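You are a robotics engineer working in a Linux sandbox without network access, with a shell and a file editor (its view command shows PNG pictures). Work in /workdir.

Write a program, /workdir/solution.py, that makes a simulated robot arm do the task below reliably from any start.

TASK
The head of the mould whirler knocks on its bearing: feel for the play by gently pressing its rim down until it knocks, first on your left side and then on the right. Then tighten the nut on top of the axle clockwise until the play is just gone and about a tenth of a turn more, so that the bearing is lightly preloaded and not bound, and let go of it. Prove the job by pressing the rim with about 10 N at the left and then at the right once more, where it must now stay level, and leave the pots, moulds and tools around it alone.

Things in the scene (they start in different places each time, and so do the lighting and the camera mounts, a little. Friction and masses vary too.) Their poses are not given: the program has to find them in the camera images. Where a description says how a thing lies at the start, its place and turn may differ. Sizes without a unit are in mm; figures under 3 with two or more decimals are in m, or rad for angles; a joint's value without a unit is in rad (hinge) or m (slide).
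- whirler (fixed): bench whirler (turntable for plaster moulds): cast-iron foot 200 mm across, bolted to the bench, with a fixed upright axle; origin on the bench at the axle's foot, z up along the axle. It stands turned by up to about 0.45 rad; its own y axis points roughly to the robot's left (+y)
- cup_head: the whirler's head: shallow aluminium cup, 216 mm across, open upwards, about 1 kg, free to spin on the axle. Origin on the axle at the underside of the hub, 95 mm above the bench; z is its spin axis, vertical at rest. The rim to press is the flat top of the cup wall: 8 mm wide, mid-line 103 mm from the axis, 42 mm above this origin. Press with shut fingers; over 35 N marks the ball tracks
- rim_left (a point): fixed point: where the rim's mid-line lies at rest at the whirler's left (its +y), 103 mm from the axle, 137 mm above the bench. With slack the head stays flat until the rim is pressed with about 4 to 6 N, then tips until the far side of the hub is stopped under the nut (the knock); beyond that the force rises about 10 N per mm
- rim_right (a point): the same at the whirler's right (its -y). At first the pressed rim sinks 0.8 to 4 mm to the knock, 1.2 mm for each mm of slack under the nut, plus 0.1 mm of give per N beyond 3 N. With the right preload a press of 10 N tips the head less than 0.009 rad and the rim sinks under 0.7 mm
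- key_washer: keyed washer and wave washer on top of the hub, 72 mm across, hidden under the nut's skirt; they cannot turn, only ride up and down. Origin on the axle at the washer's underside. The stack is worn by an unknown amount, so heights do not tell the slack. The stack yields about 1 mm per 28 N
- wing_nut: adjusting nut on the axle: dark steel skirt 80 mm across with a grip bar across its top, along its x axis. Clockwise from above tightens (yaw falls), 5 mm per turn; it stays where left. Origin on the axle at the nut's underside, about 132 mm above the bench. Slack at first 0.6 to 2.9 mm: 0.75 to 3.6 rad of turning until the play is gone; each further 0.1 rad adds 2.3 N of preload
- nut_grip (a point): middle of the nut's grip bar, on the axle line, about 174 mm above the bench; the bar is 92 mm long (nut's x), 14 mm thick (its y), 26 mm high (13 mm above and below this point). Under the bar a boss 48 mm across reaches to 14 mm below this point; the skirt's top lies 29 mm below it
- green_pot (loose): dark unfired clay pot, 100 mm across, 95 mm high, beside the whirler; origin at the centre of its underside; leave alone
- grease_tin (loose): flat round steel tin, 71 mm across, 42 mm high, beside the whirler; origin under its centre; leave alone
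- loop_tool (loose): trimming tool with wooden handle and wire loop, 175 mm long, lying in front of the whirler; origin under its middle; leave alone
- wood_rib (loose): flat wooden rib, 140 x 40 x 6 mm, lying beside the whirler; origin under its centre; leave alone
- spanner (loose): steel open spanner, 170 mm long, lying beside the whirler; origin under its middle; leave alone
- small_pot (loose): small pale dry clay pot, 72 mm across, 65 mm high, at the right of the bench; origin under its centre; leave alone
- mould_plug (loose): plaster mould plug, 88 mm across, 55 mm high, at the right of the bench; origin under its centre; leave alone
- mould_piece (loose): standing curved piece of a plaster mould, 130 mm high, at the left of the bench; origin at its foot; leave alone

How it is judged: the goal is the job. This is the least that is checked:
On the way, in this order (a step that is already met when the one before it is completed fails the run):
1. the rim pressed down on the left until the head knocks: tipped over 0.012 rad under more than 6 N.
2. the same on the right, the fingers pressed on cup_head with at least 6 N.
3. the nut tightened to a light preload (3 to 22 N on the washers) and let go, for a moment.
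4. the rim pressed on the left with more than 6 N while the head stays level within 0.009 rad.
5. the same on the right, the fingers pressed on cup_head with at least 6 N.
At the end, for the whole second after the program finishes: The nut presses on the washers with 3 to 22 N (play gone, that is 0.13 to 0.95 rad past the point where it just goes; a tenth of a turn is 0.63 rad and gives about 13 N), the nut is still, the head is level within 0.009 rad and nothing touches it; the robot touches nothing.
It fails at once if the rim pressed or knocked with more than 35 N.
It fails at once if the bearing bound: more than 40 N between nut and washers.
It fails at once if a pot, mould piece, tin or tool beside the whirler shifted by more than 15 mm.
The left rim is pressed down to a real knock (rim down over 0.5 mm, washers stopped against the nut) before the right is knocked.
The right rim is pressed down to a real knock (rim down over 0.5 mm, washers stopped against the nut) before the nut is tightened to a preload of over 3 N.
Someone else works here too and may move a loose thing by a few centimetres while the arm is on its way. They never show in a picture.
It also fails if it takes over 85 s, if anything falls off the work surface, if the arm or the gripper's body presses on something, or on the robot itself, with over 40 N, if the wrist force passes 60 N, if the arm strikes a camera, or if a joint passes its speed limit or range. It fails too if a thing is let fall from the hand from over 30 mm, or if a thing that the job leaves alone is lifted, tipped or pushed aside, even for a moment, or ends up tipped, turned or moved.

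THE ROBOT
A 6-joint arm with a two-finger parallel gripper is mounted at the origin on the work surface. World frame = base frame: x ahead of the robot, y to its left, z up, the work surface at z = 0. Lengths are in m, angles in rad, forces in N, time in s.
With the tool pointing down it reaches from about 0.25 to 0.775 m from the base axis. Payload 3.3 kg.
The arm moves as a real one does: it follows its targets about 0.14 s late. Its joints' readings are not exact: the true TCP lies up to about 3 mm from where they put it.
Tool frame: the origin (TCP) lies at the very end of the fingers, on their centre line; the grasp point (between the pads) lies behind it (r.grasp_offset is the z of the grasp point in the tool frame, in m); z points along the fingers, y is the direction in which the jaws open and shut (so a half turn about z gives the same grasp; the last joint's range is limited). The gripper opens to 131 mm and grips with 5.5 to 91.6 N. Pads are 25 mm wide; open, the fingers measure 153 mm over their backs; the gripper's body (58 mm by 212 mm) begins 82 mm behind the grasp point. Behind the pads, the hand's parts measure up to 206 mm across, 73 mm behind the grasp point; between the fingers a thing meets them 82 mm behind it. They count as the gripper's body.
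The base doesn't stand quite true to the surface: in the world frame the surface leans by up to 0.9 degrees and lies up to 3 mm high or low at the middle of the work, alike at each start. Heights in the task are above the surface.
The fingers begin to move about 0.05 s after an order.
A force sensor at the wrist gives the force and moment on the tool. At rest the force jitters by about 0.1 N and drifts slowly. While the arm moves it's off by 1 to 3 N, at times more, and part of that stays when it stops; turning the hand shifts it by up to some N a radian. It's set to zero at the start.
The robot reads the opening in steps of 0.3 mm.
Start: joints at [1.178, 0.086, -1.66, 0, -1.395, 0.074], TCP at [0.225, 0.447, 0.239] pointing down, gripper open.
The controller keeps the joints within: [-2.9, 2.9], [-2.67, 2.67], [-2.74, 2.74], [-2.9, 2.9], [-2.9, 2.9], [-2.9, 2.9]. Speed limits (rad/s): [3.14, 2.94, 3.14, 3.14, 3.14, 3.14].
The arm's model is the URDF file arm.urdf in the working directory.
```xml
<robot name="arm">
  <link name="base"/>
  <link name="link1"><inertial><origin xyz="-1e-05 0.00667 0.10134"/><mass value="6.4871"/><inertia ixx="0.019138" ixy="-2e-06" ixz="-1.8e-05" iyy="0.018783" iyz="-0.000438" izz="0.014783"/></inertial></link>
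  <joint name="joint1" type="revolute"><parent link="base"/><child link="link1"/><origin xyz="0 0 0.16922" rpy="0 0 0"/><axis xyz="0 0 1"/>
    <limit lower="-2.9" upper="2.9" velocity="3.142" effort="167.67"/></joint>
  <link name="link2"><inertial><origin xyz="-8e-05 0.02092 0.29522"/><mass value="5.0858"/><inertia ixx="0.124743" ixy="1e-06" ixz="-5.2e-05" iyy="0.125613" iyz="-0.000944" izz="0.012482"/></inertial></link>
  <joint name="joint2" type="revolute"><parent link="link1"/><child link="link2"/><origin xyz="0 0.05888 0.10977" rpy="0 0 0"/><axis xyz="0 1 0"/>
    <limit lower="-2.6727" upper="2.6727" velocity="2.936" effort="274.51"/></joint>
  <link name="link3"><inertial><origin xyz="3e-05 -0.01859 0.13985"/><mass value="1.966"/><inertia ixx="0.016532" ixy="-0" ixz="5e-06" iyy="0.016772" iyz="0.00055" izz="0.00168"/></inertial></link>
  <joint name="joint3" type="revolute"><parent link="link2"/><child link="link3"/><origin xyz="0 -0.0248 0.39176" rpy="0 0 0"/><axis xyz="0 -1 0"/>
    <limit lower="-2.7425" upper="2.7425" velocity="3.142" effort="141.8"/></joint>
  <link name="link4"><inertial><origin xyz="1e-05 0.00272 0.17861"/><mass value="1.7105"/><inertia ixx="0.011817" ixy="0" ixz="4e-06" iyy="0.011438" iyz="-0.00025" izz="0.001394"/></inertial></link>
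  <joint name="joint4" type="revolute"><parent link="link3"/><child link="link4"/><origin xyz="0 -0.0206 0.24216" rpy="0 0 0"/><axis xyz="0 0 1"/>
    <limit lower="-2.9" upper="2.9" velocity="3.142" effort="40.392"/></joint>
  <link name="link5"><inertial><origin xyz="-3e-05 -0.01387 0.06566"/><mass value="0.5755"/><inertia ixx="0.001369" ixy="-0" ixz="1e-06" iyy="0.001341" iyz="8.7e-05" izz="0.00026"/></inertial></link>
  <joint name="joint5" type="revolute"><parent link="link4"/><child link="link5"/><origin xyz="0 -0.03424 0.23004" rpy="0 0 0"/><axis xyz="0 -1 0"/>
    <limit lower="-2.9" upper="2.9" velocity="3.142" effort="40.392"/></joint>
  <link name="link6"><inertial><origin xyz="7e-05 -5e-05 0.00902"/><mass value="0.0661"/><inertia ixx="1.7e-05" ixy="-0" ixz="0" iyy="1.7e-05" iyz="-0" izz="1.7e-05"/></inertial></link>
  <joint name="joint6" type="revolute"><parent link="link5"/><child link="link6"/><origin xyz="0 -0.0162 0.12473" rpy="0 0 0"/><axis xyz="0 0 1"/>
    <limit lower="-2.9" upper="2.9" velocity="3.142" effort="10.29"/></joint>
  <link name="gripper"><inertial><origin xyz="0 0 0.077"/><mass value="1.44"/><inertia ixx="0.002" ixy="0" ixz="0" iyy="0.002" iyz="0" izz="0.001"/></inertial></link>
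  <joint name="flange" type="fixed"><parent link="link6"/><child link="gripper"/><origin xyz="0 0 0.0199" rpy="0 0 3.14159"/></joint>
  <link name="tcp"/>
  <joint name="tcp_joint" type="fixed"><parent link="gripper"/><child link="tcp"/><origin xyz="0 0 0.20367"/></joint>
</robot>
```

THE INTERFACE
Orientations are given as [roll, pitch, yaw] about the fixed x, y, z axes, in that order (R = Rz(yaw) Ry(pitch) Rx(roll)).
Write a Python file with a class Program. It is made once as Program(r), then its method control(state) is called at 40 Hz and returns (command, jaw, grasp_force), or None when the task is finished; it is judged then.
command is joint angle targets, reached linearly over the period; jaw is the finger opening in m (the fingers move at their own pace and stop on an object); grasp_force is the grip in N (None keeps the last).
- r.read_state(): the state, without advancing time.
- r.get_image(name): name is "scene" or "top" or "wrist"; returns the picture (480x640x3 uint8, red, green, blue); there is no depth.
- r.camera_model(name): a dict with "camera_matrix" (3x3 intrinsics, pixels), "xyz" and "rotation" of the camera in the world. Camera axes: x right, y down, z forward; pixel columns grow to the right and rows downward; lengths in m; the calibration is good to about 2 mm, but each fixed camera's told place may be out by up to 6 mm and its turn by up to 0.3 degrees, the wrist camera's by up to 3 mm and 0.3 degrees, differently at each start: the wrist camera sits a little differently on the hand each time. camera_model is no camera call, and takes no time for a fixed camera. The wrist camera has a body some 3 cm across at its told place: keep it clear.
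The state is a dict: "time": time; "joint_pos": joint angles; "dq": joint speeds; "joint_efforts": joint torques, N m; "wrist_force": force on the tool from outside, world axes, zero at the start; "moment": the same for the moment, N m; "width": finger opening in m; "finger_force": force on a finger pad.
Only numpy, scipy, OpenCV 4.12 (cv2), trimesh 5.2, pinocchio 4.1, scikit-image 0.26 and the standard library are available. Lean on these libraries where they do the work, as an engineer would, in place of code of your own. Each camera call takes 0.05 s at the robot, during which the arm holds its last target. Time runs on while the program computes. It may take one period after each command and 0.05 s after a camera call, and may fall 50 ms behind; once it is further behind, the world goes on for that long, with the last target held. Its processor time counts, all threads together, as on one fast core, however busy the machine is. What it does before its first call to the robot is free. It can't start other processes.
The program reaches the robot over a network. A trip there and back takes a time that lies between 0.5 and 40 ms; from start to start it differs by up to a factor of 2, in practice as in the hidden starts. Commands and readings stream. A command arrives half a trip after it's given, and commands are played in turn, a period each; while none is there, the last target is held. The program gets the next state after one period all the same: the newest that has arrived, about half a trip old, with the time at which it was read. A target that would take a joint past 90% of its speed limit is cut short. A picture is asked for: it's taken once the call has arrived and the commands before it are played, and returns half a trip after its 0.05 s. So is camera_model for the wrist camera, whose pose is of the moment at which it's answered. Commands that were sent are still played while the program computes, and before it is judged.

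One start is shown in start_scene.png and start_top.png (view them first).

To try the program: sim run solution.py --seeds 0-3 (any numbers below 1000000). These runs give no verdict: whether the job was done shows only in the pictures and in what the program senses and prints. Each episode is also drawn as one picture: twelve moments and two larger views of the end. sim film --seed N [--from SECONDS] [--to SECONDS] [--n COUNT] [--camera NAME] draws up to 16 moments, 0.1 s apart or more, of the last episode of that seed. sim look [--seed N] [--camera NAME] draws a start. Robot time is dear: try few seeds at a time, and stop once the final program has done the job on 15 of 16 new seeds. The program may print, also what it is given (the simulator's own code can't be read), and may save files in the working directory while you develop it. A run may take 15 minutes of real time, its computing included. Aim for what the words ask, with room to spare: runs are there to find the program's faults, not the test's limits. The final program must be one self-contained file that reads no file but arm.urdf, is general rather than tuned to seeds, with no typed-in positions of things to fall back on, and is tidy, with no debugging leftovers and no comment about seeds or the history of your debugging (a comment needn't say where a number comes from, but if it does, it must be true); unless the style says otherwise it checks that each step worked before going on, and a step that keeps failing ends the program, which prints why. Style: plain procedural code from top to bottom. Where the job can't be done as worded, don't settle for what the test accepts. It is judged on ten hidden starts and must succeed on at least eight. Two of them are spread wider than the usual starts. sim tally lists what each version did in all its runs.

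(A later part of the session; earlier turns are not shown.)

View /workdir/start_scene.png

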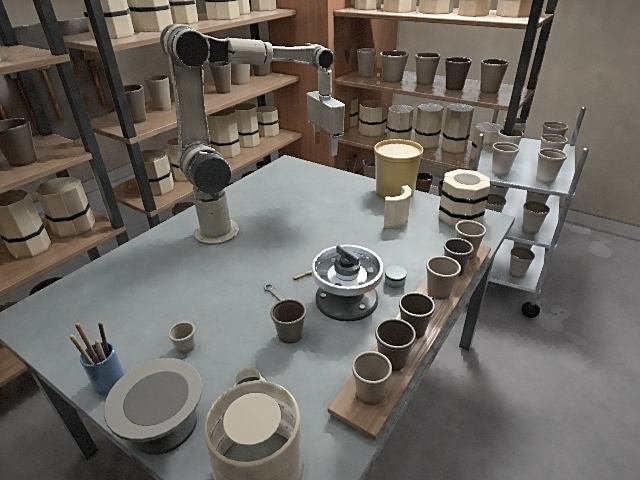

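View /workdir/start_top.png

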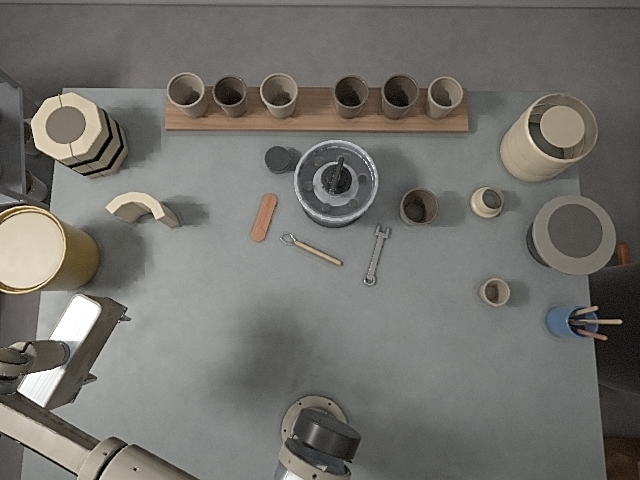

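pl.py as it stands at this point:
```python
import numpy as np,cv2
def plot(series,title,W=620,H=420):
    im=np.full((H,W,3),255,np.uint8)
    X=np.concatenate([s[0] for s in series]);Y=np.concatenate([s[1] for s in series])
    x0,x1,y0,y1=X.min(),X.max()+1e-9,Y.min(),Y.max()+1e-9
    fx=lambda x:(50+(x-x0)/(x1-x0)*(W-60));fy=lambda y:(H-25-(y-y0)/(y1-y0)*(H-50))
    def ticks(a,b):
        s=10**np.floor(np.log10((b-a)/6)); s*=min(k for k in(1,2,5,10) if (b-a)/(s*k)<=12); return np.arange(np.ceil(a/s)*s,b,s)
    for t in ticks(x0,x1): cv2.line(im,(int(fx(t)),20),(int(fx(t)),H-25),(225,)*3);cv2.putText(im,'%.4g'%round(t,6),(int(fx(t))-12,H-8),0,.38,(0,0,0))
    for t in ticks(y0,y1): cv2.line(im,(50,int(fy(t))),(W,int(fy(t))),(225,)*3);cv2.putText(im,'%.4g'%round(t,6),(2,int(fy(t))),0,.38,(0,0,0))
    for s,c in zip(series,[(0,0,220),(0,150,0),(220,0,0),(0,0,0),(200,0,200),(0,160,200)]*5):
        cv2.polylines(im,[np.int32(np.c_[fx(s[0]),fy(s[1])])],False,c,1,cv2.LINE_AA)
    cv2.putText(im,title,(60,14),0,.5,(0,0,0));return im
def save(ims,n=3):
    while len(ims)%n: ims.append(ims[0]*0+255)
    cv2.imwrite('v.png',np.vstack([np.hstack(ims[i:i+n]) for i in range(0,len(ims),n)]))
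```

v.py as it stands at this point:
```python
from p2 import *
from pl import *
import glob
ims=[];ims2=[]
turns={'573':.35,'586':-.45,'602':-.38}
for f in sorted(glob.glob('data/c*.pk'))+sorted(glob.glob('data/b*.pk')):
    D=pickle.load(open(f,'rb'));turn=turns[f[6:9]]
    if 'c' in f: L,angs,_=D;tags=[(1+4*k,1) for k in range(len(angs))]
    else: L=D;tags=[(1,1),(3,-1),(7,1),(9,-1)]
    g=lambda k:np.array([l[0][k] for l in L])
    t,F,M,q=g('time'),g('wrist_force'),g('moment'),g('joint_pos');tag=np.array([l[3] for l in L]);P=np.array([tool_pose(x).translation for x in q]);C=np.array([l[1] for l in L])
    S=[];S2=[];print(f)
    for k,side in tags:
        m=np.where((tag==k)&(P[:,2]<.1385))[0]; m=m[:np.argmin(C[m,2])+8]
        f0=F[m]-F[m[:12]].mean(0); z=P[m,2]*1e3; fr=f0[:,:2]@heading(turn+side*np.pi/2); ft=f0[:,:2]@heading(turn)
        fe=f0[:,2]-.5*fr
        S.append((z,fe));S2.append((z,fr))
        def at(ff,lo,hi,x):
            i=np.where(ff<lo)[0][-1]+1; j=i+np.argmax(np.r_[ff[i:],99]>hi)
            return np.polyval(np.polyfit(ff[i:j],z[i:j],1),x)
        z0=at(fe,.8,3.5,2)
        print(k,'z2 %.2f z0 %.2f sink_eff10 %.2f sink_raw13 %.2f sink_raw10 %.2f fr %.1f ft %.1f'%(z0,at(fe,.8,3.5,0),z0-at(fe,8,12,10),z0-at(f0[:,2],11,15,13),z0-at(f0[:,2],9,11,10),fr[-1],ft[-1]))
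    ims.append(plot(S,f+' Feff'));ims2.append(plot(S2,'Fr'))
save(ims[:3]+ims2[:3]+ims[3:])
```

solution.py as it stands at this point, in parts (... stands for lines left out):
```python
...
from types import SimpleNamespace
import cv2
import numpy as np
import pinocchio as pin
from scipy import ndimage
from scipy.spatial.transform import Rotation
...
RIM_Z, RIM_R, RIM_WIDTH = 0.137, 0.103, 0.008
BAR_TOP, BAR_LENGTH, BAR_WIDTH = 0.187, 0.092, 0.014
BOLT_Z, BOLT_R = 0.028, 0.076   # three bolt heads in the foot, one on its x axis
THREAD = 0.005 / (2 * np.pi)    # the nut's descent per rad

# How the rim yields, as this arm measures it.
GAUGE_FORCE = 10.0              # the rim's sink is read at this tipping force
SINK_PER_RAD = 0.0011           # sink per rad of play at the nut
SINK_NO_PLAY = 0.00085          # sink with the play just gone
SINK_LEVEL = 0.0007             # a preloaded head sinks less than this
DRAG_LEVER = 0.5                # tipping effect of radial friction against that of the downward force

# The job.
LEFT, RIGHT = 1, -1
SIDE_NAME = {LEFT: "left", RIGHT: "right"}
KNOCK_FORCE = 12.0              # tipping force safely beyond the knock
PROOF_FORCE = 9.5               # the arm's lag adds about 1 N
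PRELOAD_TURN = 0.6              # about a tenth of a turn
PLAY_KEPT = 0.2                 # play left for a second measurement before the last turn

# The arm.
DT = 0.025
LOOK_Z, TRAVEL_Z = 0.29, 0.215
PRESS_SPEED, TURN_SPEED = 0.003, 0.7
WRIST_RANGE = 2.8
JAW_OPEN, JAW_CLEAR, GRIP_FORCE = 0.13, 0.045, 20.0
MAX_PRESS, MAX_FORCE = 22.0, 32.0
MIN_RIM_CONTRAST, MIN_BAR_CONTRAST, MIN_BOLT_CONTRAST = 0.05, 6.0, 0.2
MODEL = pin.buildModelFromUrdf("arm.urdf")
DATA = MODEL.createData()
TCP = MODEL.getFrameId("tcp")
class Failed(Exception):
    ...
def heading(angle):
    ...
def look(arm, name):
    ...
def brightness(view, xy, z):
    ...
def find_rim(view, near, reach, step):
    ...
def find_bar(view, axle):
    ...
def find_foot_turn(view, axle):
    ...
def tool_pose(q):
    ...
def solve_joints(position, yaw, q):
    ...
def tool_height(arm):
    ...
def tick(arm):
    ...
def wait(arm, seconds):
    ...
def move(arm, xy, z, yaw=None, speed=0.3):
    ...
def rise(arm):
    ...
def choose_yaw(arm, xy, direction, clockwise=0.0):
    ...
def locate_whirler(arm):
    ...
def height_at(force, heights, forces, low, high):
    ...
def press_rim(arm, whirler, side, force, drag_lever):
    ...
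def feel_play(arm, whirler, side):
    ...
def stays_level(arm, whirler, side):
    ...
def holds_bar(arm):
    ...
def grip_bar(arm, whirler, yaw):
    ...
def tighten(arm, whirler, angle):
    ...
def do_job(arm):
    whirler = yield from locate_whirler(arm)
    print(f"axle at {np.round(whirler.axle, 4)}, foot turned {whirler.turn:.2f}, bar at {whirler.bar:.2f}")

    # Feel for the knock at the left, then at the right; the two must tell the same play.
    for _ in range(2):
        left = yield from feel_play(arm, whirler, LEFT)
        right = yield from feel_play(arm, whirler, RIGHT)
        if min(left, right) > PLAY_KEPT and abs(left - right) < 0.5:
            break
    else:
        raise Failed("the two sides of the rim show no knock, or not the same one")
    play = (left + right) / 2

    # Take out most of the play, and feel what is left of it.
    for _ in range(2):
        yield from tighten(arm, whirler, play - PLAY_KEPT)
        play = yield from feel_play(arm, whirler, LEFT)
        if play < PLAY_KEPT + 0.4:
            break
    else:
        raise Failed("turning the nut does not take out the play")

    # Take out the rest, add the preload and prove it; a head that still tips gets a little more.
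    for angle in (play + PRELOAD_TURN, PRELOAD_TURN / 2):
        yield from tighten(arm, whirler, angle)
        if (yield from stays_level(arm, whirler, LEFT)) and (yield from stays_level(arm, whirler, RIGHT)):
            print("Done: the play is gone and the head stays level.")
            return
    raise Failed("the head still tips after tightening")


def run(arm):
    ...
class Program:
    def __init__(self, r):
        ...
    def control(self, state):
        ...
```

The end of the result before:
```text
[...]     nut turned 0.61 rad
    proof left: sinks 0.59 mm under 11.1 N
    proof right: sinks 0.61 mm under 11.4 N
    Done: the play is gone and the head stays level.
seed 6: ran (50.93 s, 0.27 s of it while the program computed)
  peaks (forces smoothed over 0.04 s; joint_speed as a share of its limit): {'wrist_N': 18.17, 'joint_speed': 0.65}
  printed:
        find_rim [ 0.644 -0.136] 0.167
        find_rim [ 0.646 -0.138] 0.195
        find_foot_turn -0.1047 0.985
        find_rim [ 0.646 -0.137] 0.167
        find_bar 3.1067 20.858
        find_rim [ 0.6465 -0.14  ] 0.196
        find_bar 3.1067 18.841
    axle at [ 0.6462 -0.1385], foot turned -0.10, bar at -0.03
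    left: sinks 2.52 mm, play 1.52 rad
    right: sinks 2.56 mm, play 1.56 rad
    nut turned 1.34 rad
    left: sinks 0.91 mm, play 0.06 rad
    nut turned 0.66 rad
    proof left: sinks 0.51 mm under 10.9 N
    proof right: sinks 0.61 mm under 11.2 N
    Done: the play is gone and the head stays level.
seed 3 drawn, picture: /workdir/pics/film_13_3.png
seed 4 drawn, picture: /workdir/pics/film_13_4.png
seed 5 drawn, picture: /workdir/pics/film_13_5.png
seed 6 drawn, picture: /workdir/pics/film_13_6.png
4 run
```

```bash
cd /workdir; cat > v.py <<'E'
from solution import *
from pl import *
import glob,pickle,sys
ims=[];i2=[];i3=[]
for f in sorted(glob.glob('data/d*.pk'))[:4]:
    L=pickle.load(open(f,'rb'))
    g=lambda k:np.array([l[0][k] for l in L])
    t,F,M,q,w=g('time'),g('wrist_force'),g('moment'),g('joint_pos'),g('width');P=np.array([tool_pose(x).translation for x in q]);C=np.array([l[1] for l in L])
    lab,n=ndimage.label(C[:,2]<.142)
    seg=[np.where(lab==k)[0] for k in range(1,n+1)]
    u=C[seg[0][0],:2]-C[seg[1][0],:2];u/=np.linalg.norm(u)
    S=[]
    for m,s in zip(seg,[1,-1,1,1,-1]):
        m=m[P[m,2]<.139];m=m[:np.argmin(C[m,2])+20];f0=F[m]-F[m[:10]].mean(0)
        S.append((P[m,2]*1e3,f0[:,2]-.5*s*f0[:,:2]@u))
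    ims.append(plot(S,f,470))
    lab,n=ndimage.label(g('finger_force')>10);a=0;S=[];S2=[]
    for k in range(1,n+1):
        m=np.where(lab==k)[0];x=q[m,5]-q[m[0],5]+a;a=x[-1];S.append((x,M[m,2]-M[m[0]-15,2]));S2+=[(x,F[m,i]-F[m[0]-15,i]) for i in range(3)]
    i2.append(plot(S,'Mz',470));i3.append(plot(S2,'F',470))
save(ims+i2+i3,4)
E
python v.py
```

View /workdir/v.png

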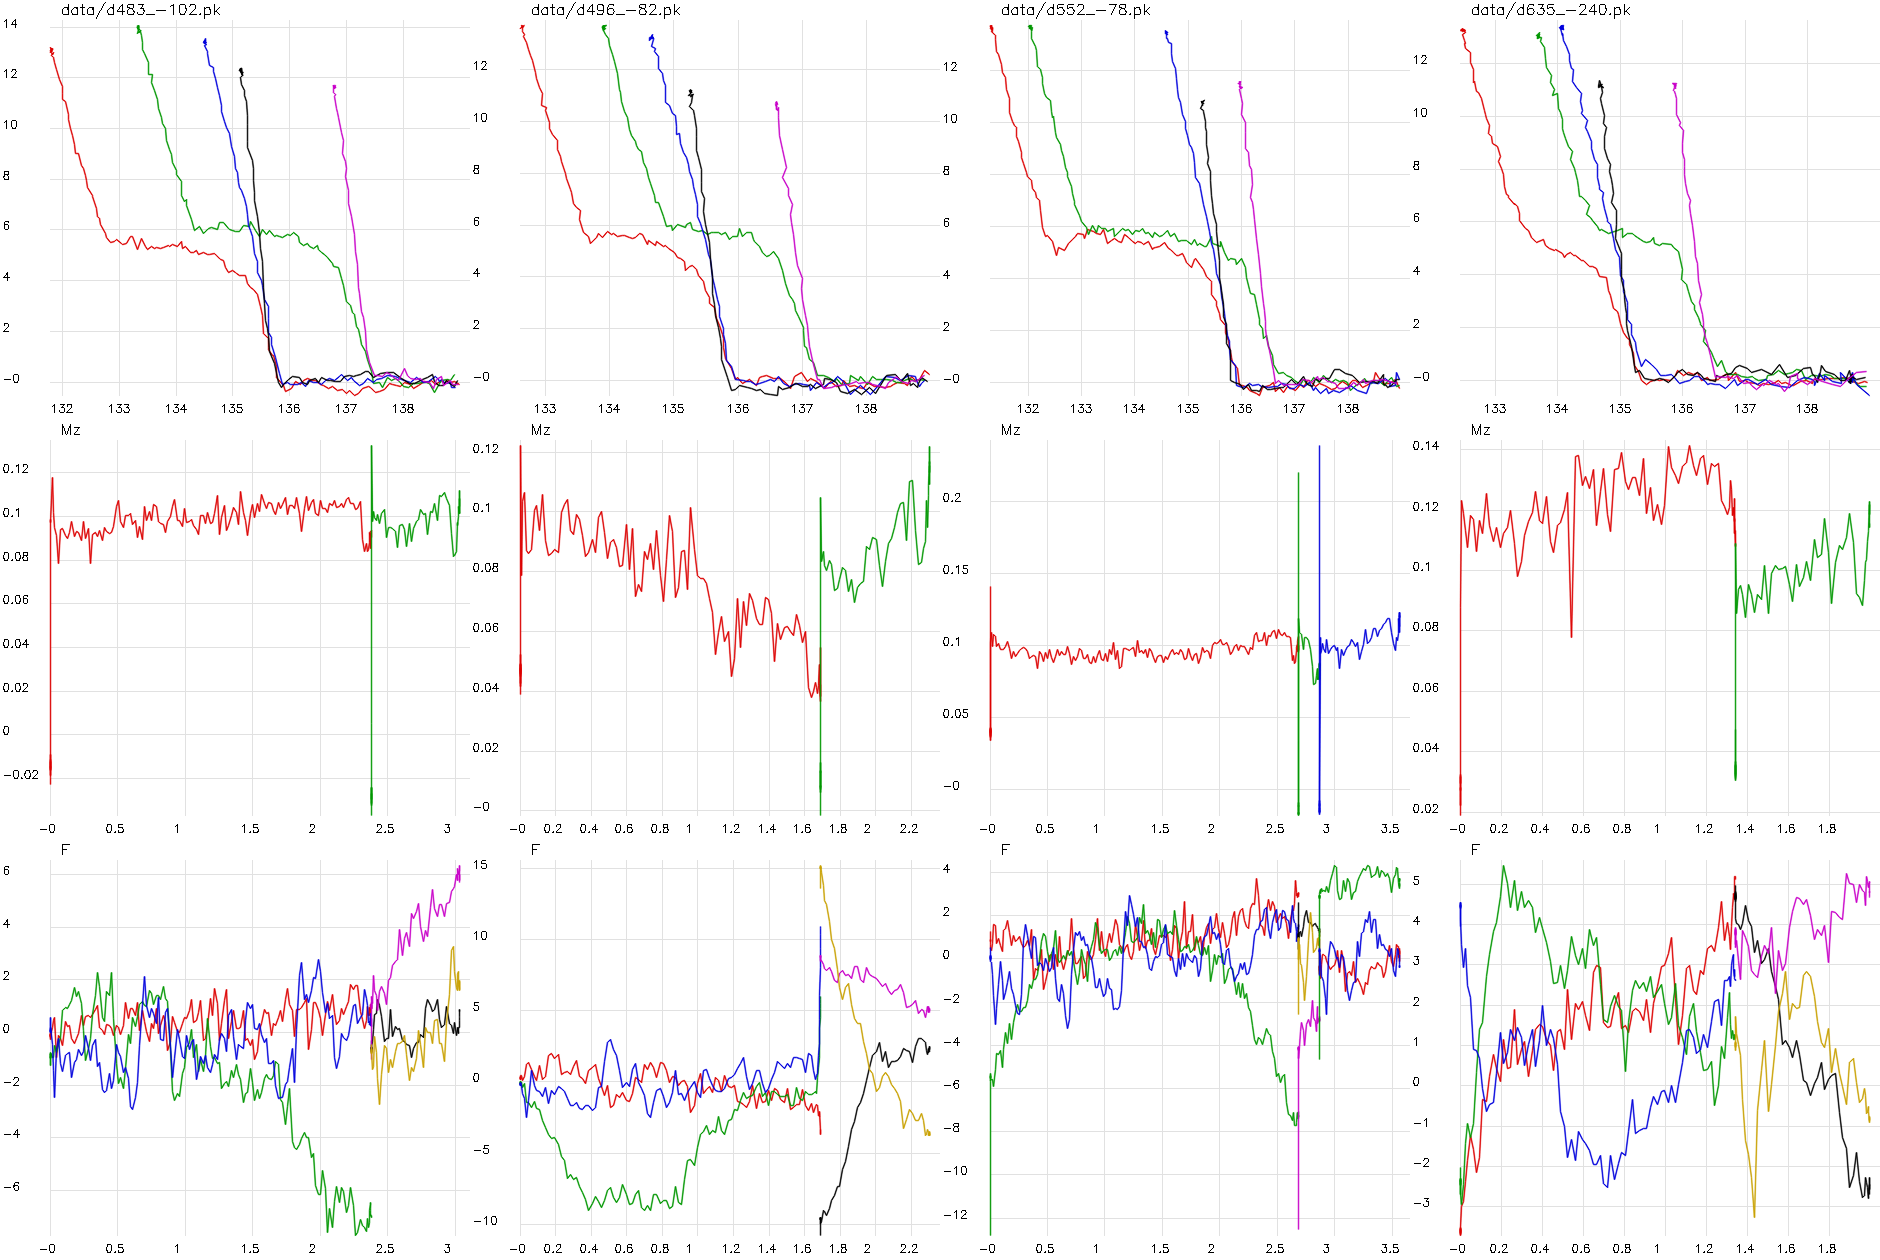

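```bash
cd /workdir; python - <<'E'
s=open('solution.py').read()
s=s.replace("SINK_NO_PLAY = 0.00085          #","SINK_NO_PLAY = 0.0008           #")
s=s.replace("PROOF_FORCE = 9.5               # the arm's lag adds about 1 N","PROOF_FORCE = 8.5               # the arm's lag brings this to about 10 N")
s=s.replace("PLAY_KEPT = 0.2 ","EXTRA_TURN = 0.25               # added once if the head still tips\nPLAY_KEPT = 0.3 ")
s=s.replace("PRELOAD_TURN / 2)","EXTRA_TURN)")
open('solution.py','w').write(s)
E
sim run solution.py --seeds 100-107
```

```text
seed 100: ran (57.98 s, 0.27 s of it while the program computed)
  peaks (forces smoothed over 0.04 s; joint_speed as a share of its limit): {'wrist_N': 20.5, 'joint_speed': 0.66}
  printed:
    axle at [0.5878 0.1068], foot turned -0.42, bar at -0.43
    left: sinks 4.85 mm, play 3.68 rad
    right: sinks 4.88 mm, play 3.71 rad
    nut turned 3.39 rad
    left: sinks 1.07 mm, play 0.24 rad
    nut turned 0.84 rad
    proof left: sinks 0.43 mm under 10.0 N
    proof right: sinks 0.50 mm under 10.4 N
    Done: the play is gone and the head stays level.
seed 101: ran (54.28 s, 0.2 s of it while the program computed)
  peaks (forces smoothed over 0.04 s; joint_speed as a share of its limit): {'wrist_N': 19.61, 'joint_speed': 0.67}
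  printed:
    axle at [ 0.5953 -0.0938], foot turned 0.05, bar at -0.03
    left: sinks 3.63 mm, play 2.57 rad
    right: sinks 3.50 mm, play 2.45 rad
    nut turned 2.21 rad
    left: sinks 1.00 mm, play 0.18 rad
    nut turned 0.78 rad
    proof left: sinks 0.52 mm under 10.7 N
    proof right: sinks 0.59 mm under 10.2 N
    Done: the play is gone and the head stays level.
seed 102: ran (49.89 s, 0.26 s of it while the program computed)
  peaks (forces smoothed over 0.04 s; joint_speed as a share of its limit): {'wrist_N': 20.45, 'joint_speed': 0.65}
  printed:
    axle at [0.4788 0.0312], foot turned -0.21, bar at -0.10
    left: sinks 2.94 mm, play 1.94 rad
    right: sinks 2.98 mm, play 1.98 rad
    nut turned 1.66 rad
    left: sinks 0.97 mm, play 0.15 rad
    nut turned 0.75 rad
    proof left: sinks 0.53 mm under 10.9 N
    proof right: sinks 0.49 mm under 10.6 N
    Done: the play is gone and the head stays level.
seed 103: ran (62.13 s, 0.27 s of it while the program computed)
  peaks (forces smoothed over 0.04 s; joint_speed as a share of its limit): {'wrist_N': 21.32, 'joint_speed': 0.65}
  printed:
    axle at [ 0.6435 -0.0122], foot turned 0.31, bar at 0.27
    left: sinks 4.74 mm, play 3.58 rad
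    right: sinks 4.67 mm, play 3.52 rad
    nut turned 3.03 rad
    nut turned 0.22 rad
    left: sinks 1.00 mm, play 0.18 rad
    nut turned 0.78 rad
    proof left: sinks 0.51 mm under 10.8 N
    proof right: sinks 0.53 mm under 9.9 N
    Done: the play is gone and the head stays level.
seed 104: ran (54.32 s, 0.23 s of it while the program computed)
  peaks (forces smoothed over 0.04 s; joint_speed as a share of its limit): {'wrist_N': 20.43, 'joint_speed': 0.66}
  printed:
    axle at [0.5375 0.1338], foot turned -0.37, bar at -0.45
    left: sinks 3.50 mm, play 2.45 rad
    right: sinks 3.47 mm, play 2.43 rad
    nut turned 2.14 rad
    left: sinks 1.05 mm, play 0.23 rad
    nut turned 0.83 rad
    proof left: sinks 0.50 mm under 9.9 N
    proof right: sinks 0.45 mm under 10.0 N
    Done: the play is gone and the head stays level.
seed 105: ran (56.64 s, 0.25 s of it while the program computed)
  peaks (forces smoothed over 0.04 s; joint_speed as a share of its limit): {'wrist_N': 17.95, 'joint_speed': 0.66}
  printed:
    axle at [0.5873 0.1842], foot turned -0.03, bar at -0.03
    left: sinks 4.11 mm, play 3.01 rad
    right: sinks 4.11 mm, play 3.01 rad
    nut turned 2.71 rad
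    left: sinks 1.04 mm, play 0.21 rad
    nut turned 0.81 rad
    proof left: sinks 0.48 mm under 9.6 N
    proof right: sinks 0.48 mm under 10.1 N
    Done: the play is gone and the head stays level.
seed 106: ran (50.73 s, 0.24 s of it while the program computed)
  peaks (forces smoothed over 0.04 s; joint_speed as a share of its limit): {'wrist_N': 18.38, 'joint_speed': 0.65}
  printed:
    axle at [ 0.5958 -0.0548], foot turned -0.05, bar at 0.04
    left: sinks 2.71 mm, play 1.74 rad
    right: sinks 2.76 mm, play 1.78 rad
    nut turned 1.46 rad
    left: sinks 1.01 mm, play 0.19 rad
    nut turned 0.79 rad
    proof left: sinks 0.51 mm under 10.1 N
    proof right: sinks 0.53 mm under 10.6 N
    Done: the play is gone and the head stays level.
seed 107: ran (49.11 s, 0.23 s of it while the program computed)
  peaks (forces smoothed over 0.04 s; joint_speed as a share of its limit): {'wrist_N': 20.42, 'joint_speed': 0.65}
  printed:
    axle at [ 0.514 -0.013], foot turned 0.21, bar at 0.24
    left: sinks 2.42 mm, play 1.47 rad
    right: sinks 2.30 mm, play 1.36 rad
    nut turned 1.12 rad
    left: sinks 1.06 mm, play 0.24 rad
    nut turned 0.84 rad
    proof left: sinks 0.47 mm under 10.3 N
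    proof right: sinks 0.53 mm under 10.3 N
    Done: the play is gone and the head stays level.
seed 100 drawn, picture: /workdir/pics/film_21_100.png
seed 101 drawn, picture: /workdir/pics/film_21_101.png
seed 102 drawn, picture: /workdir/pics/film_21_102.png
seed 103 drawn, picture: /workdir/pics/film_21_103.png
seed 104 drawn, picture: /workdir/pics/film_21_104.png
seed 105 drawn, picture: /workdir/pics/film_21_105.png
seed 106 drawn, picture: /workdir/pics/film_21_106.png
seed 107 drawn, picture: /workdir/pics/film_21_107.png
8 run
```

```bash
cd /workdir; sim run solution.py --seeds 108-115; sim film --seed 103 --from 8 --to 62 --n 16 --camera wrist
```

View /workdir/pics/film_21_105.png

```text
seed 108: ran (48.64 s, 0.28 s of it while the program computed)
  peaks (forces smoothed over 0.04 s; joint_speed as a share of its limit): {'wrist_N': 19.42, 'joint_speed': 0.65}
  printed:
    axle at [0.4842 0.0363], foot turned -0.16, bar at -0.26
    left: sinks 2.44 mm, play 1.49 rad
    right: sinks 2.45 mm, play 1.50 rad
    nut turned 1.20 rad
    left: sinks 0.97 mm, play 0.16 rad
    nut turned 0.76 rad
    proof left: sinks 0.56 mm under 10.6 N
    proof right: sinks 0.56 mm under 10.7 N
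    Done: the play is gone and the head stays level.
seed 109: ran (56.43 s, 0.23 s of it while the program computed)
  peaks (forces smoothed over 0.04 s; joint_speed as a share of its limit): {'wrist_N': 19.93, 'joint_speed': 0.65}
  printed:
    axle at [0.4835 0.0928], foot turned -0.19, bar at -0.30
    left: sinks 4.76 mm, play 3.60 rad
    right: sinks 4.79 mm, play 3.63 rad
    nut turned 3.31 rad
    left: sinks 0.98 mm, play 0.16 rad
    nut turned 0.76 rad
    proof left: sinks 0.55 mm under 10.5 N
    proof right: sinks 0.54 mm under 10.5 N
    Done: the play is gone and the head stays level.
seed 110: ran (60.33 s, 0.28 s of it while the program computed)
  peaks (forces smoothed over 0.04 s; joint_speed as a share of its limit): {'wrist_N': 18.62, 'joint_speed': 0.65}
  printed:
    axle at [0.5978 0.1102], foot turned -0.03, bar at -0.02
    left: sinks 4.17 mm, play 3.06 rad
    right: sinks 4.18 mm, play 3.08 rad
    nut turned 2.54 rad
    nut turned 0.23 rad
    left: sinks 0.98 mm, play 0.16 rad
    nut turned 0.76 rad
    proof left: sinks 0.47 mm under 10.2 N
    proof right: sinks 0.51 mm under 10.4 N
    Done: the play is gone and the head stays level.
seed 111: ran (60.63 s, 0.27 s of it while the program computed)
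  peaks (forces smoothed over 0.04 s; joint_speed as a share of its limit): {'wrist_N': 20.77, 'joint_speed': 0.65}
  printed:
    axle at [0.4795 0.0158], foot turned 0.12, bar at 0.18
    left: sinks 4.89 mm, play 3.72 rad
    right: sinks 4.92 mm, play 3.74 rad
    nut turned 2.87 rad
    nut turned 0.56 rad
    left: sinks 0.92 mm, play 0.11 rad
    nut turned 0.71 rad
    proof left: sinks 0.51 mm under 11.1 N
    proof right: sinks 0.53 mm under 10.6 N
    Done: the play is gone and the head stays level.
seed 112: ran (57.93 s, 0.23 s of it while the program computed)
  peaks (forces smoothed over 0.04 s; joint_speed as a share of its limit): {'wrist_N': 22.53, 'joint_speed': 0.66}
  printed:
    axle at [0.6232 0.1852], foot turned -0.45, bar at -0.52
    left: sinks 4.64 mm, play 3.49 rad
    right: sinks 4.85 mm, play 3.68 rad
    nut turned 3.28 rad
    left: sinks 0.94 mm, play 0.13 rad
    nut turned 0.73 rad
    proof left: sinks 0.51 mm under 9.9 N
    proof right: sinks 0.50 mm under 10.5 N
    Done: the play is gone and the head stays level.
seed 113: ran (49.87 s, 0.27 s of it while the program computed)
  peaks (forces smoothed over 0.04 s; joint_speed as a share of its limit): {'wrist_N': 19.65, 'joint_speed': 0.65}
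  printed:
    axle at [ 0.515  -0.0492], foot turned 0.07, bar at -0.05
    left: sinks 2.75 mm, play 1.78 rad
    right: sinks 2.69 mm, play 1.72 rad
    nut turned 1.45 rad
    left: sinks 0.99 mm, play 0.17 rad
    nut turned 0.77 rad
    proof left: sinks 0.46 mm under 10.6 N
    proof right: sinks 0.50 mm under 10.3 N
    Done: the play is gone and the head stays level.
seed 114: ran (60.08 s, 0.22 s of it while the program computed)
  peaks (forces smoothed over 0.04 s; joint_speed as a share of its limit): {'wrist_N': 19.92, 'joint_speed': 0.65}
  printed:
    axle at [ 0.4628 -0.0365], foot turned 0.16, bar at 0.10
    left: sinks 5.00 mm, play 3.82 rad
    right: sinks 4.97 mm, play 3.79 rad
    nut turned 2.90 rad
    nut turned 0.60 rad
    left: sinks 0.98 mm, play 0.16 rad
    nut turned 0.76 rad
    proof left: sinks 0.54 mm under 11.2 N
    proof right: sinks 0.56 mm under 10.2 N
    Done: the play is gone and the head stays level.
seed 115: ran (55.53 s, 0.25 s of it while the program computed)
  peaks (forces smoothed over 0.04 s; joint_speed as a share of its limit): {'wrist_N': 21.48, 'joint_speed': 0.65}
  printed:
    axle at [ 0.5482 -0.0363], foot turned 0.28, bar at 0.33
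    left: sinks 4.42 mm, play 3.29 rad
    right: sinks 4.38 mm, play 3.26 rad
    nut turned 2.98 rad
    left: sinks 1.03 mm, play 0.21 rad
    nut turned 0.81 rad
    proof left: sinks 0.47 mm under 11.2 N
    proof right: sinks 0.51 mm under 10.0 N
    Done: the play is gone and the head stays level.
seed 108 drawn, picture: /workdir/pics/film_29_108.png
seed 109 drawn, picture: /workdir/pics/film_29_109.png
seed 110 drawn, picture: /workdir/pics/film_29_110.png
seed 111 drawn, picture: /workdir/pics/film_29_111.png
seed 112 drawn, picture: /workdir/pics/film_29_112.png
seed 113 drawn, picture: /workdir/pics/film_29_113.png
seed 114 drawn, picture: /workdir/pics/film_29_114.png
seed 115 drawn, picture: /workdir/pics/film_29_115.png
8 run
picture: /workdir/pics/part_0_103.png
```

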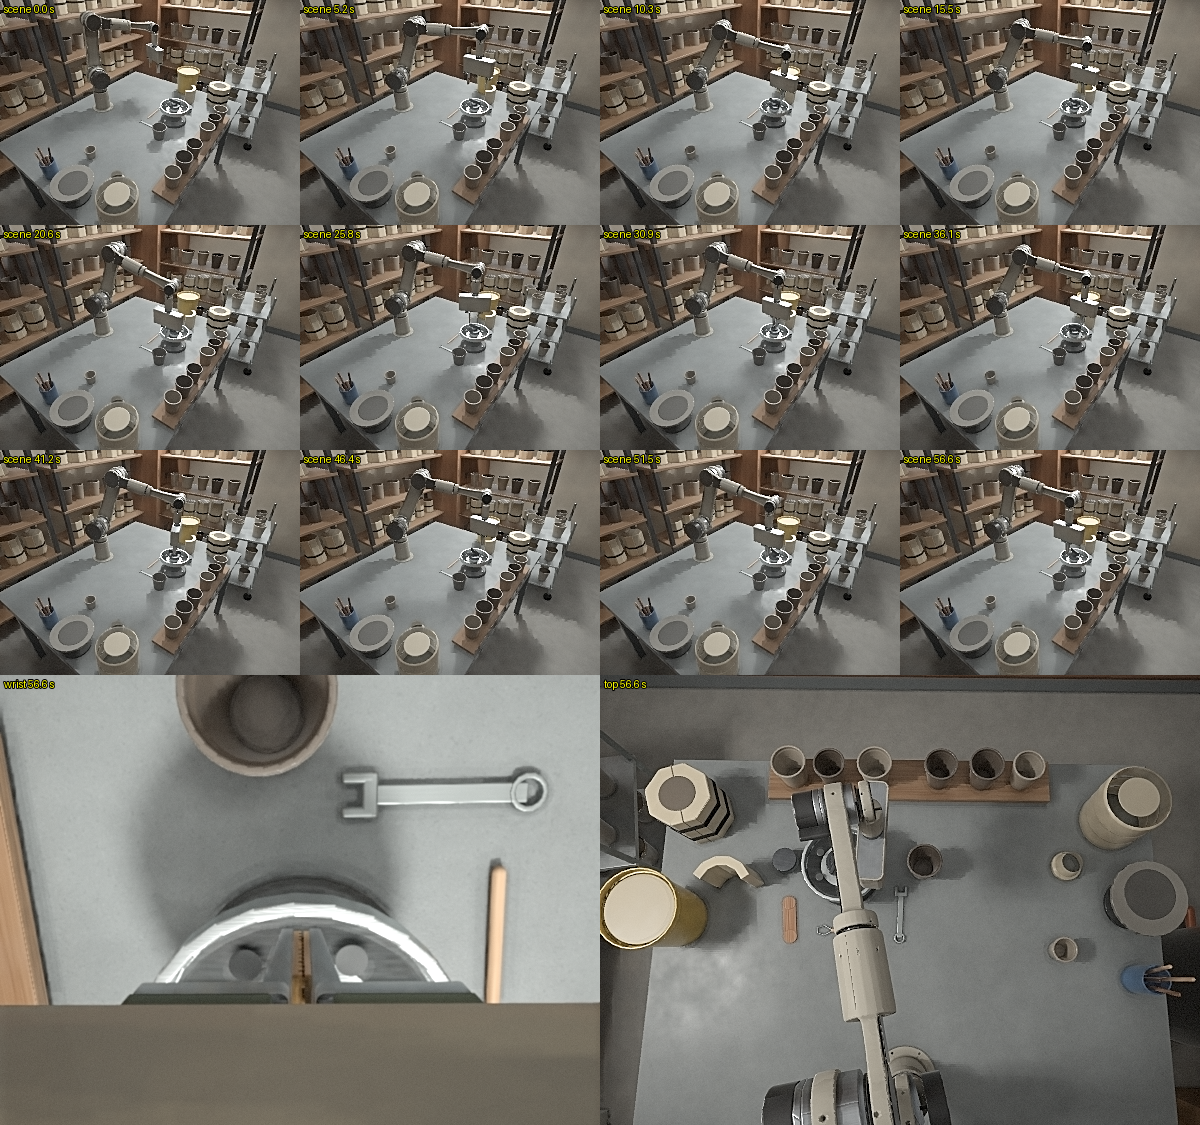

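```bash
cd /workdir; cat > cal_tail.py <<'E'

import pickle
def do_job(arm):
    w = yield from locate_whirler(arm)
    play = yield from feel_play(arm, w, LEFT)
    yield from tighten(arm, w, play - PLAY_KEPT)
    play = yield from feel_play(arm, w, LEFT)
    yaw,room=choose_yaw(arm,w.axle,w.bar,play+1.1)
    if yaw+.9>arm.q[0]+2.75: yaw-=np.pi
    if yaw-play-1.05<arm.q[0]-2.85: print('no room'); return
    zero=yield from grip_bar(arm,w,yaw)
    a=-play;log=[]
    for k,goal in enumerate([-1.0,1.0,-1.0,1.0,-1.0,1.0,-1.0,1.0,.3]):
        n=int(abs(goal-a)/.45/DT);d=(goal-a)/n
        for _ in range(n):
            give=np.clip(0.0002*(arm.state["wrist_force"]-zero),-.005,.005)*DT
            arm.position=arm.position+give-[0,0,THREAD*d];arm.yaw-=d
            yield from tick(arm)
            R=tool_pose(arm.state['joint_pos']).rotation
            ang=(yaw-np.arctan2(R[1,0],R[0,0])+np.pi)%(2*np.pi)-np.pi-play
            log.append(np.r_[k,ang,arm.state['wrist_force']-zero,arm.state['moment'],np.arctan2(R[1,0],R[0,0])])
        a=goal
    pickle.dump(np.array(log),open('data/e%d.pk'%(w.axle[0]*1e3),'wb'))
    arm.jaw=JAW_CLEAR
    yield from wait(arm,.4)
    yield from rise(arm)
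E
cat solution.py cal_tail.py > cal.py; sim run cal.py --seeds 106-108
cat > v.py <<'E'
from pl import *
import glob,pickle
a=[];b=[];c=[]
for f in sorted(glob.glob('data/e*.pk')):
    D=pickle.load(open(f,'rb'));k,x,F,M,y=D[:,0],D[:,1],D[:,2:5],D[:,5:8],D[:,8]
    a.append(plot([(x[k==i],M[k==i,2]) for i in range(1,8)],f))
    ok=(k>0)&(abs(x)<.9)&(k<8); s=np.where(k%2==1,1,-1)
    kn=np.linspace(-.9,.9,19);B=np.array([np.interp(x,kn,e) for e in np.eye(19)]).T
    ex=[F[:,0],F[:,1],F[:,2]]+[F[:,i]*g(y) for i in(0,1) for g in(np.sin,np.cos)]+[s*np.hypot(F[:,0],F[:,1])]
    A=np.c_[B*s[:,None],np.array(ex).T,np.ones_like(x),x,x*x]
    p=np.linalg.lstsq(A[ok],M[ok,2],rcond=None)[0];print(f,np.round(p[19:],4))
    b.append(plot([(kn,p[:19])],'friction'))
    r=[]
    for x0 in np.arange(-.6,.7,.02):
        A2=np.c_[s,s*np.maximum(x-x0,0),A[:,19:]];pp,res=np.linalg.lstsq(A2[ok],M[ok,2],rcond=None)[:2];r.append((res[0],x0,pp[1]))
    print(min(r))
    c.append(plot([(np.arange(len(F)),F[:,i]) for i in range(3)],'F'))
save(a+b+c,len(a))
E
python v.py
```

View /workdir/v.png

View /workdir/pics/part_0_103.png

```text
seed 106: ran (66.5 s, 0.24 s of it while the program computed)
  peaks (forces smoothed over 0.04 s; joint_speed as a share of its limit): {'wrist_N': 26.65, 'joint_speed': 0.65}
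  printed:
    left: sinks 2.71 mm, play 1.74 rad
    nut turned 1.44 rad
    left: sinks 0.99 mm, play 0.17 rad
seed 107: ran (65.16 s, 0.23 s of it while the program computed)
  peaks (forces smoothed over 0.04 s; joint_speed as a share of its limit): {'wrist_N': 28.79, 'joint_speed': 0.65}
  printed:
    left: sinks 2.42 mm, play 1.47 rad
    nut turned 1.17 rad
    left: sinks 1.00 mm, play 0.18 rad
seed 108: ran (27.22 s, 0.28 s of it while the program computed)
  peaks (forces smoothed over 0.04 s; joint_speed as a share of its limit): {'wrist_N': 17.74, 'joint_speed': 0.65}
  printed:
    left: sinks 2.44 mm, play 1.49 rad
    nut turned 1.19 rad
    left: sinks 0.89 mm, play 0.08 rad
    no room
seed 106 drawn, picture: /workdir/pics/film_32_106.png
seed 107 drawn, picture: /workdir/pics/film_32_107.png
seed 108 drawn, picture: /workdir/pics/film_32_108.png
3 run
data/e514.pk [-0.0021 -0.003  -0.001  -0.0021  0.0025 -0.0007  0.0002 -0.0006 -0.0186
  0.0223  0.0193]
(np.float64(0.09745716353149163), np.float64(0.22000000000000075), np.float64(0.03331859576933971))
data/e595.pk [ 0.0059  0.0009 -0.0012  0.0075  0.0027  0.0031 -0.0022 -0.0012  0.0005
  0.0052 -0.0026]
(np.float64(0.03631275729285004), np.float64(0.04000000000000059), np.float64(0.03674274944965711))
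```

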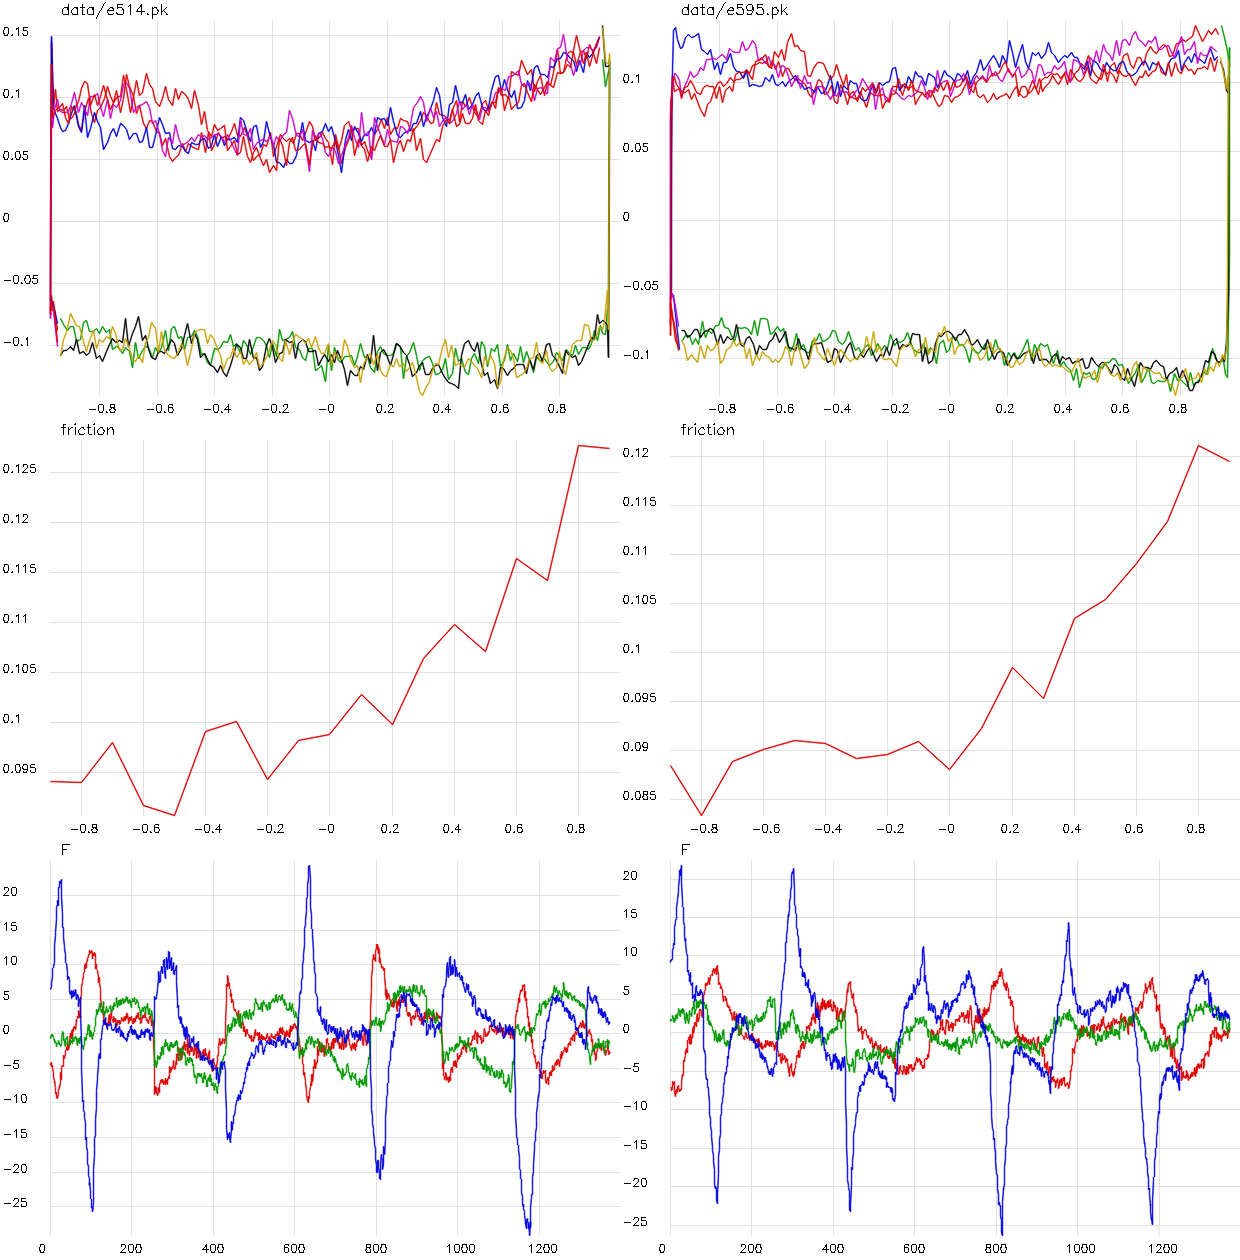

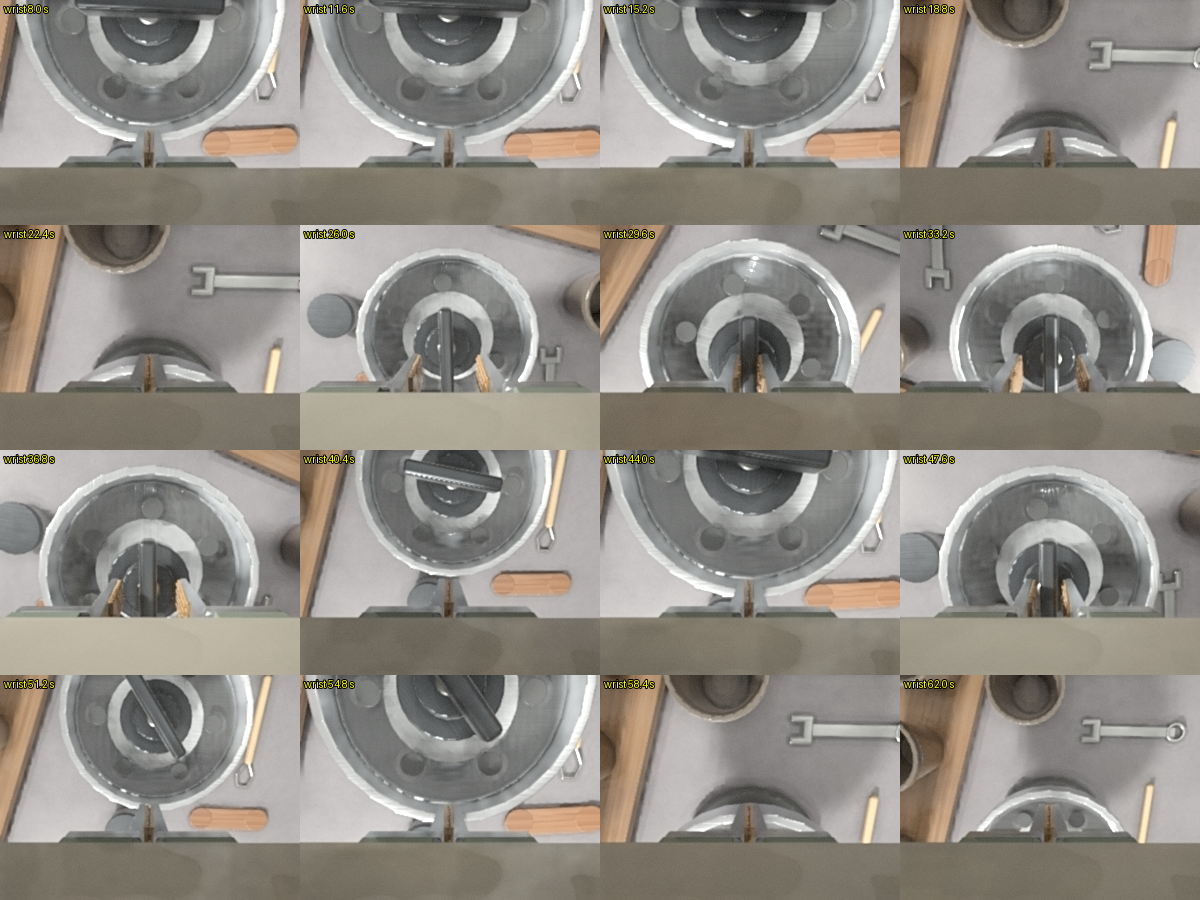

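```bash
cd /workdir; sim tally; rm -rf data __pycache__ base.py p1.py p2.py p3.py probe.py head.py mid.py exp.py exp2.py dbg.py dbg_tail.py cal.py cal_tail.py pl.py v.py v.png; ls; sed -n 14,42p solution.py
```

```text
version 1, probe.py: 1 runs, on seeds 0; peak wrist force 0 N, highest fall 0 mm, largest shift of a thing to be left alone 0 mm
version 2, p1.py: 3 runs, on seeds 0-2; peak wrist force 2 N, highest fall 0 mm, largest shift of a thing to be left alone 0 mm
version 3, p2.py: 2 runs, on seeds 0-1; peak wrist force 17 N, highest fall 0 mm, largest shift of a thing to be left alone 0 mm
version 4, p3.py: 3 runs, on seeds 0-2; peak wrist force 20 N, highest fall 0 mm, largest shift of a thing to be left alone 0 mm
version 5, dbg.py: 4 runs, on seeds 3-6; peak wrist force 21 N, highest fall 0 mm, largest shift of a thing to be left alone 0 mm
version 6, solution.py as it stands: 16 runs, on seeds 100-115; peak wrist force 22 N, highest fall 0 mm, largest shift of a thing to be left alone 0 mm
version 7, cal.py: 3 runs, on seeds 106-108; peak wrist force 29 N, highest fall 0 mm, largest shift of a thing to be left alone 0 mm
arm.urdf
pics
solution.py
start_scene.png
start_top.png
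# The whirler.
RIM_Z, RIM_R, RIM_WIDTH = 0.137, 0.103, 0.008
BAR_TOP, BAR_LENGTH, BAR_WIDTH = 0.187, 0.092, 0.014
BOLT_Z, BOLT_R = 0.028, 0.076   # three bolt heads in the foot, one on its x axis
THREAD = 0.005 / (2 * np.pi)    # the nut's descent per rad

# How the rim yields, as this arm measures it.
GAUGE_FORCE = 10.0              # the rim's sink is read at this tipping force
SINK_PER_RAD = 0.0011           # sink per rad of play at the nut
SINK_NO_PLAY = 0.0008           # sink with the play just gone
SINK_LEVEL = 0.0007             # a preloaded head sinks less than this
DRAG_LEVER = 0.5                # tipping effect of radial friction against that of the downward force

# The job.
LEFT, RIGHT = 1, -1
SIDE_NAME = {LEFT: "left", RIGHT: "right"}
KNOCK_FORCE = 12.0              # tipping force safely beyond the knock
PROOF_FORCE = 8.5               # the arm's lag brings this to about 10 N
PRELOAD_TURN = 0.6              # about a tenth of a turn
EXTRA_TURN = 0.25               # added once if the head still tips
PLAY_KEPT = 0.3                 # play left for a second measurement before the last turn

# The arm.
DT = 0.025
LOOK_Z, TRAVEL_Z = 0.29, 0.215
PRESS_SPEED, TURN_SPEED = 0.003, 0.7
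WRIST_RANGE = 2.8
JAW_OPEN, JAW_CLEAR, GRIP_FORCE = 0.13, 0.045, 20.0
MAX_PRESS, MAX_FORCE = 22.0, 32.0
```

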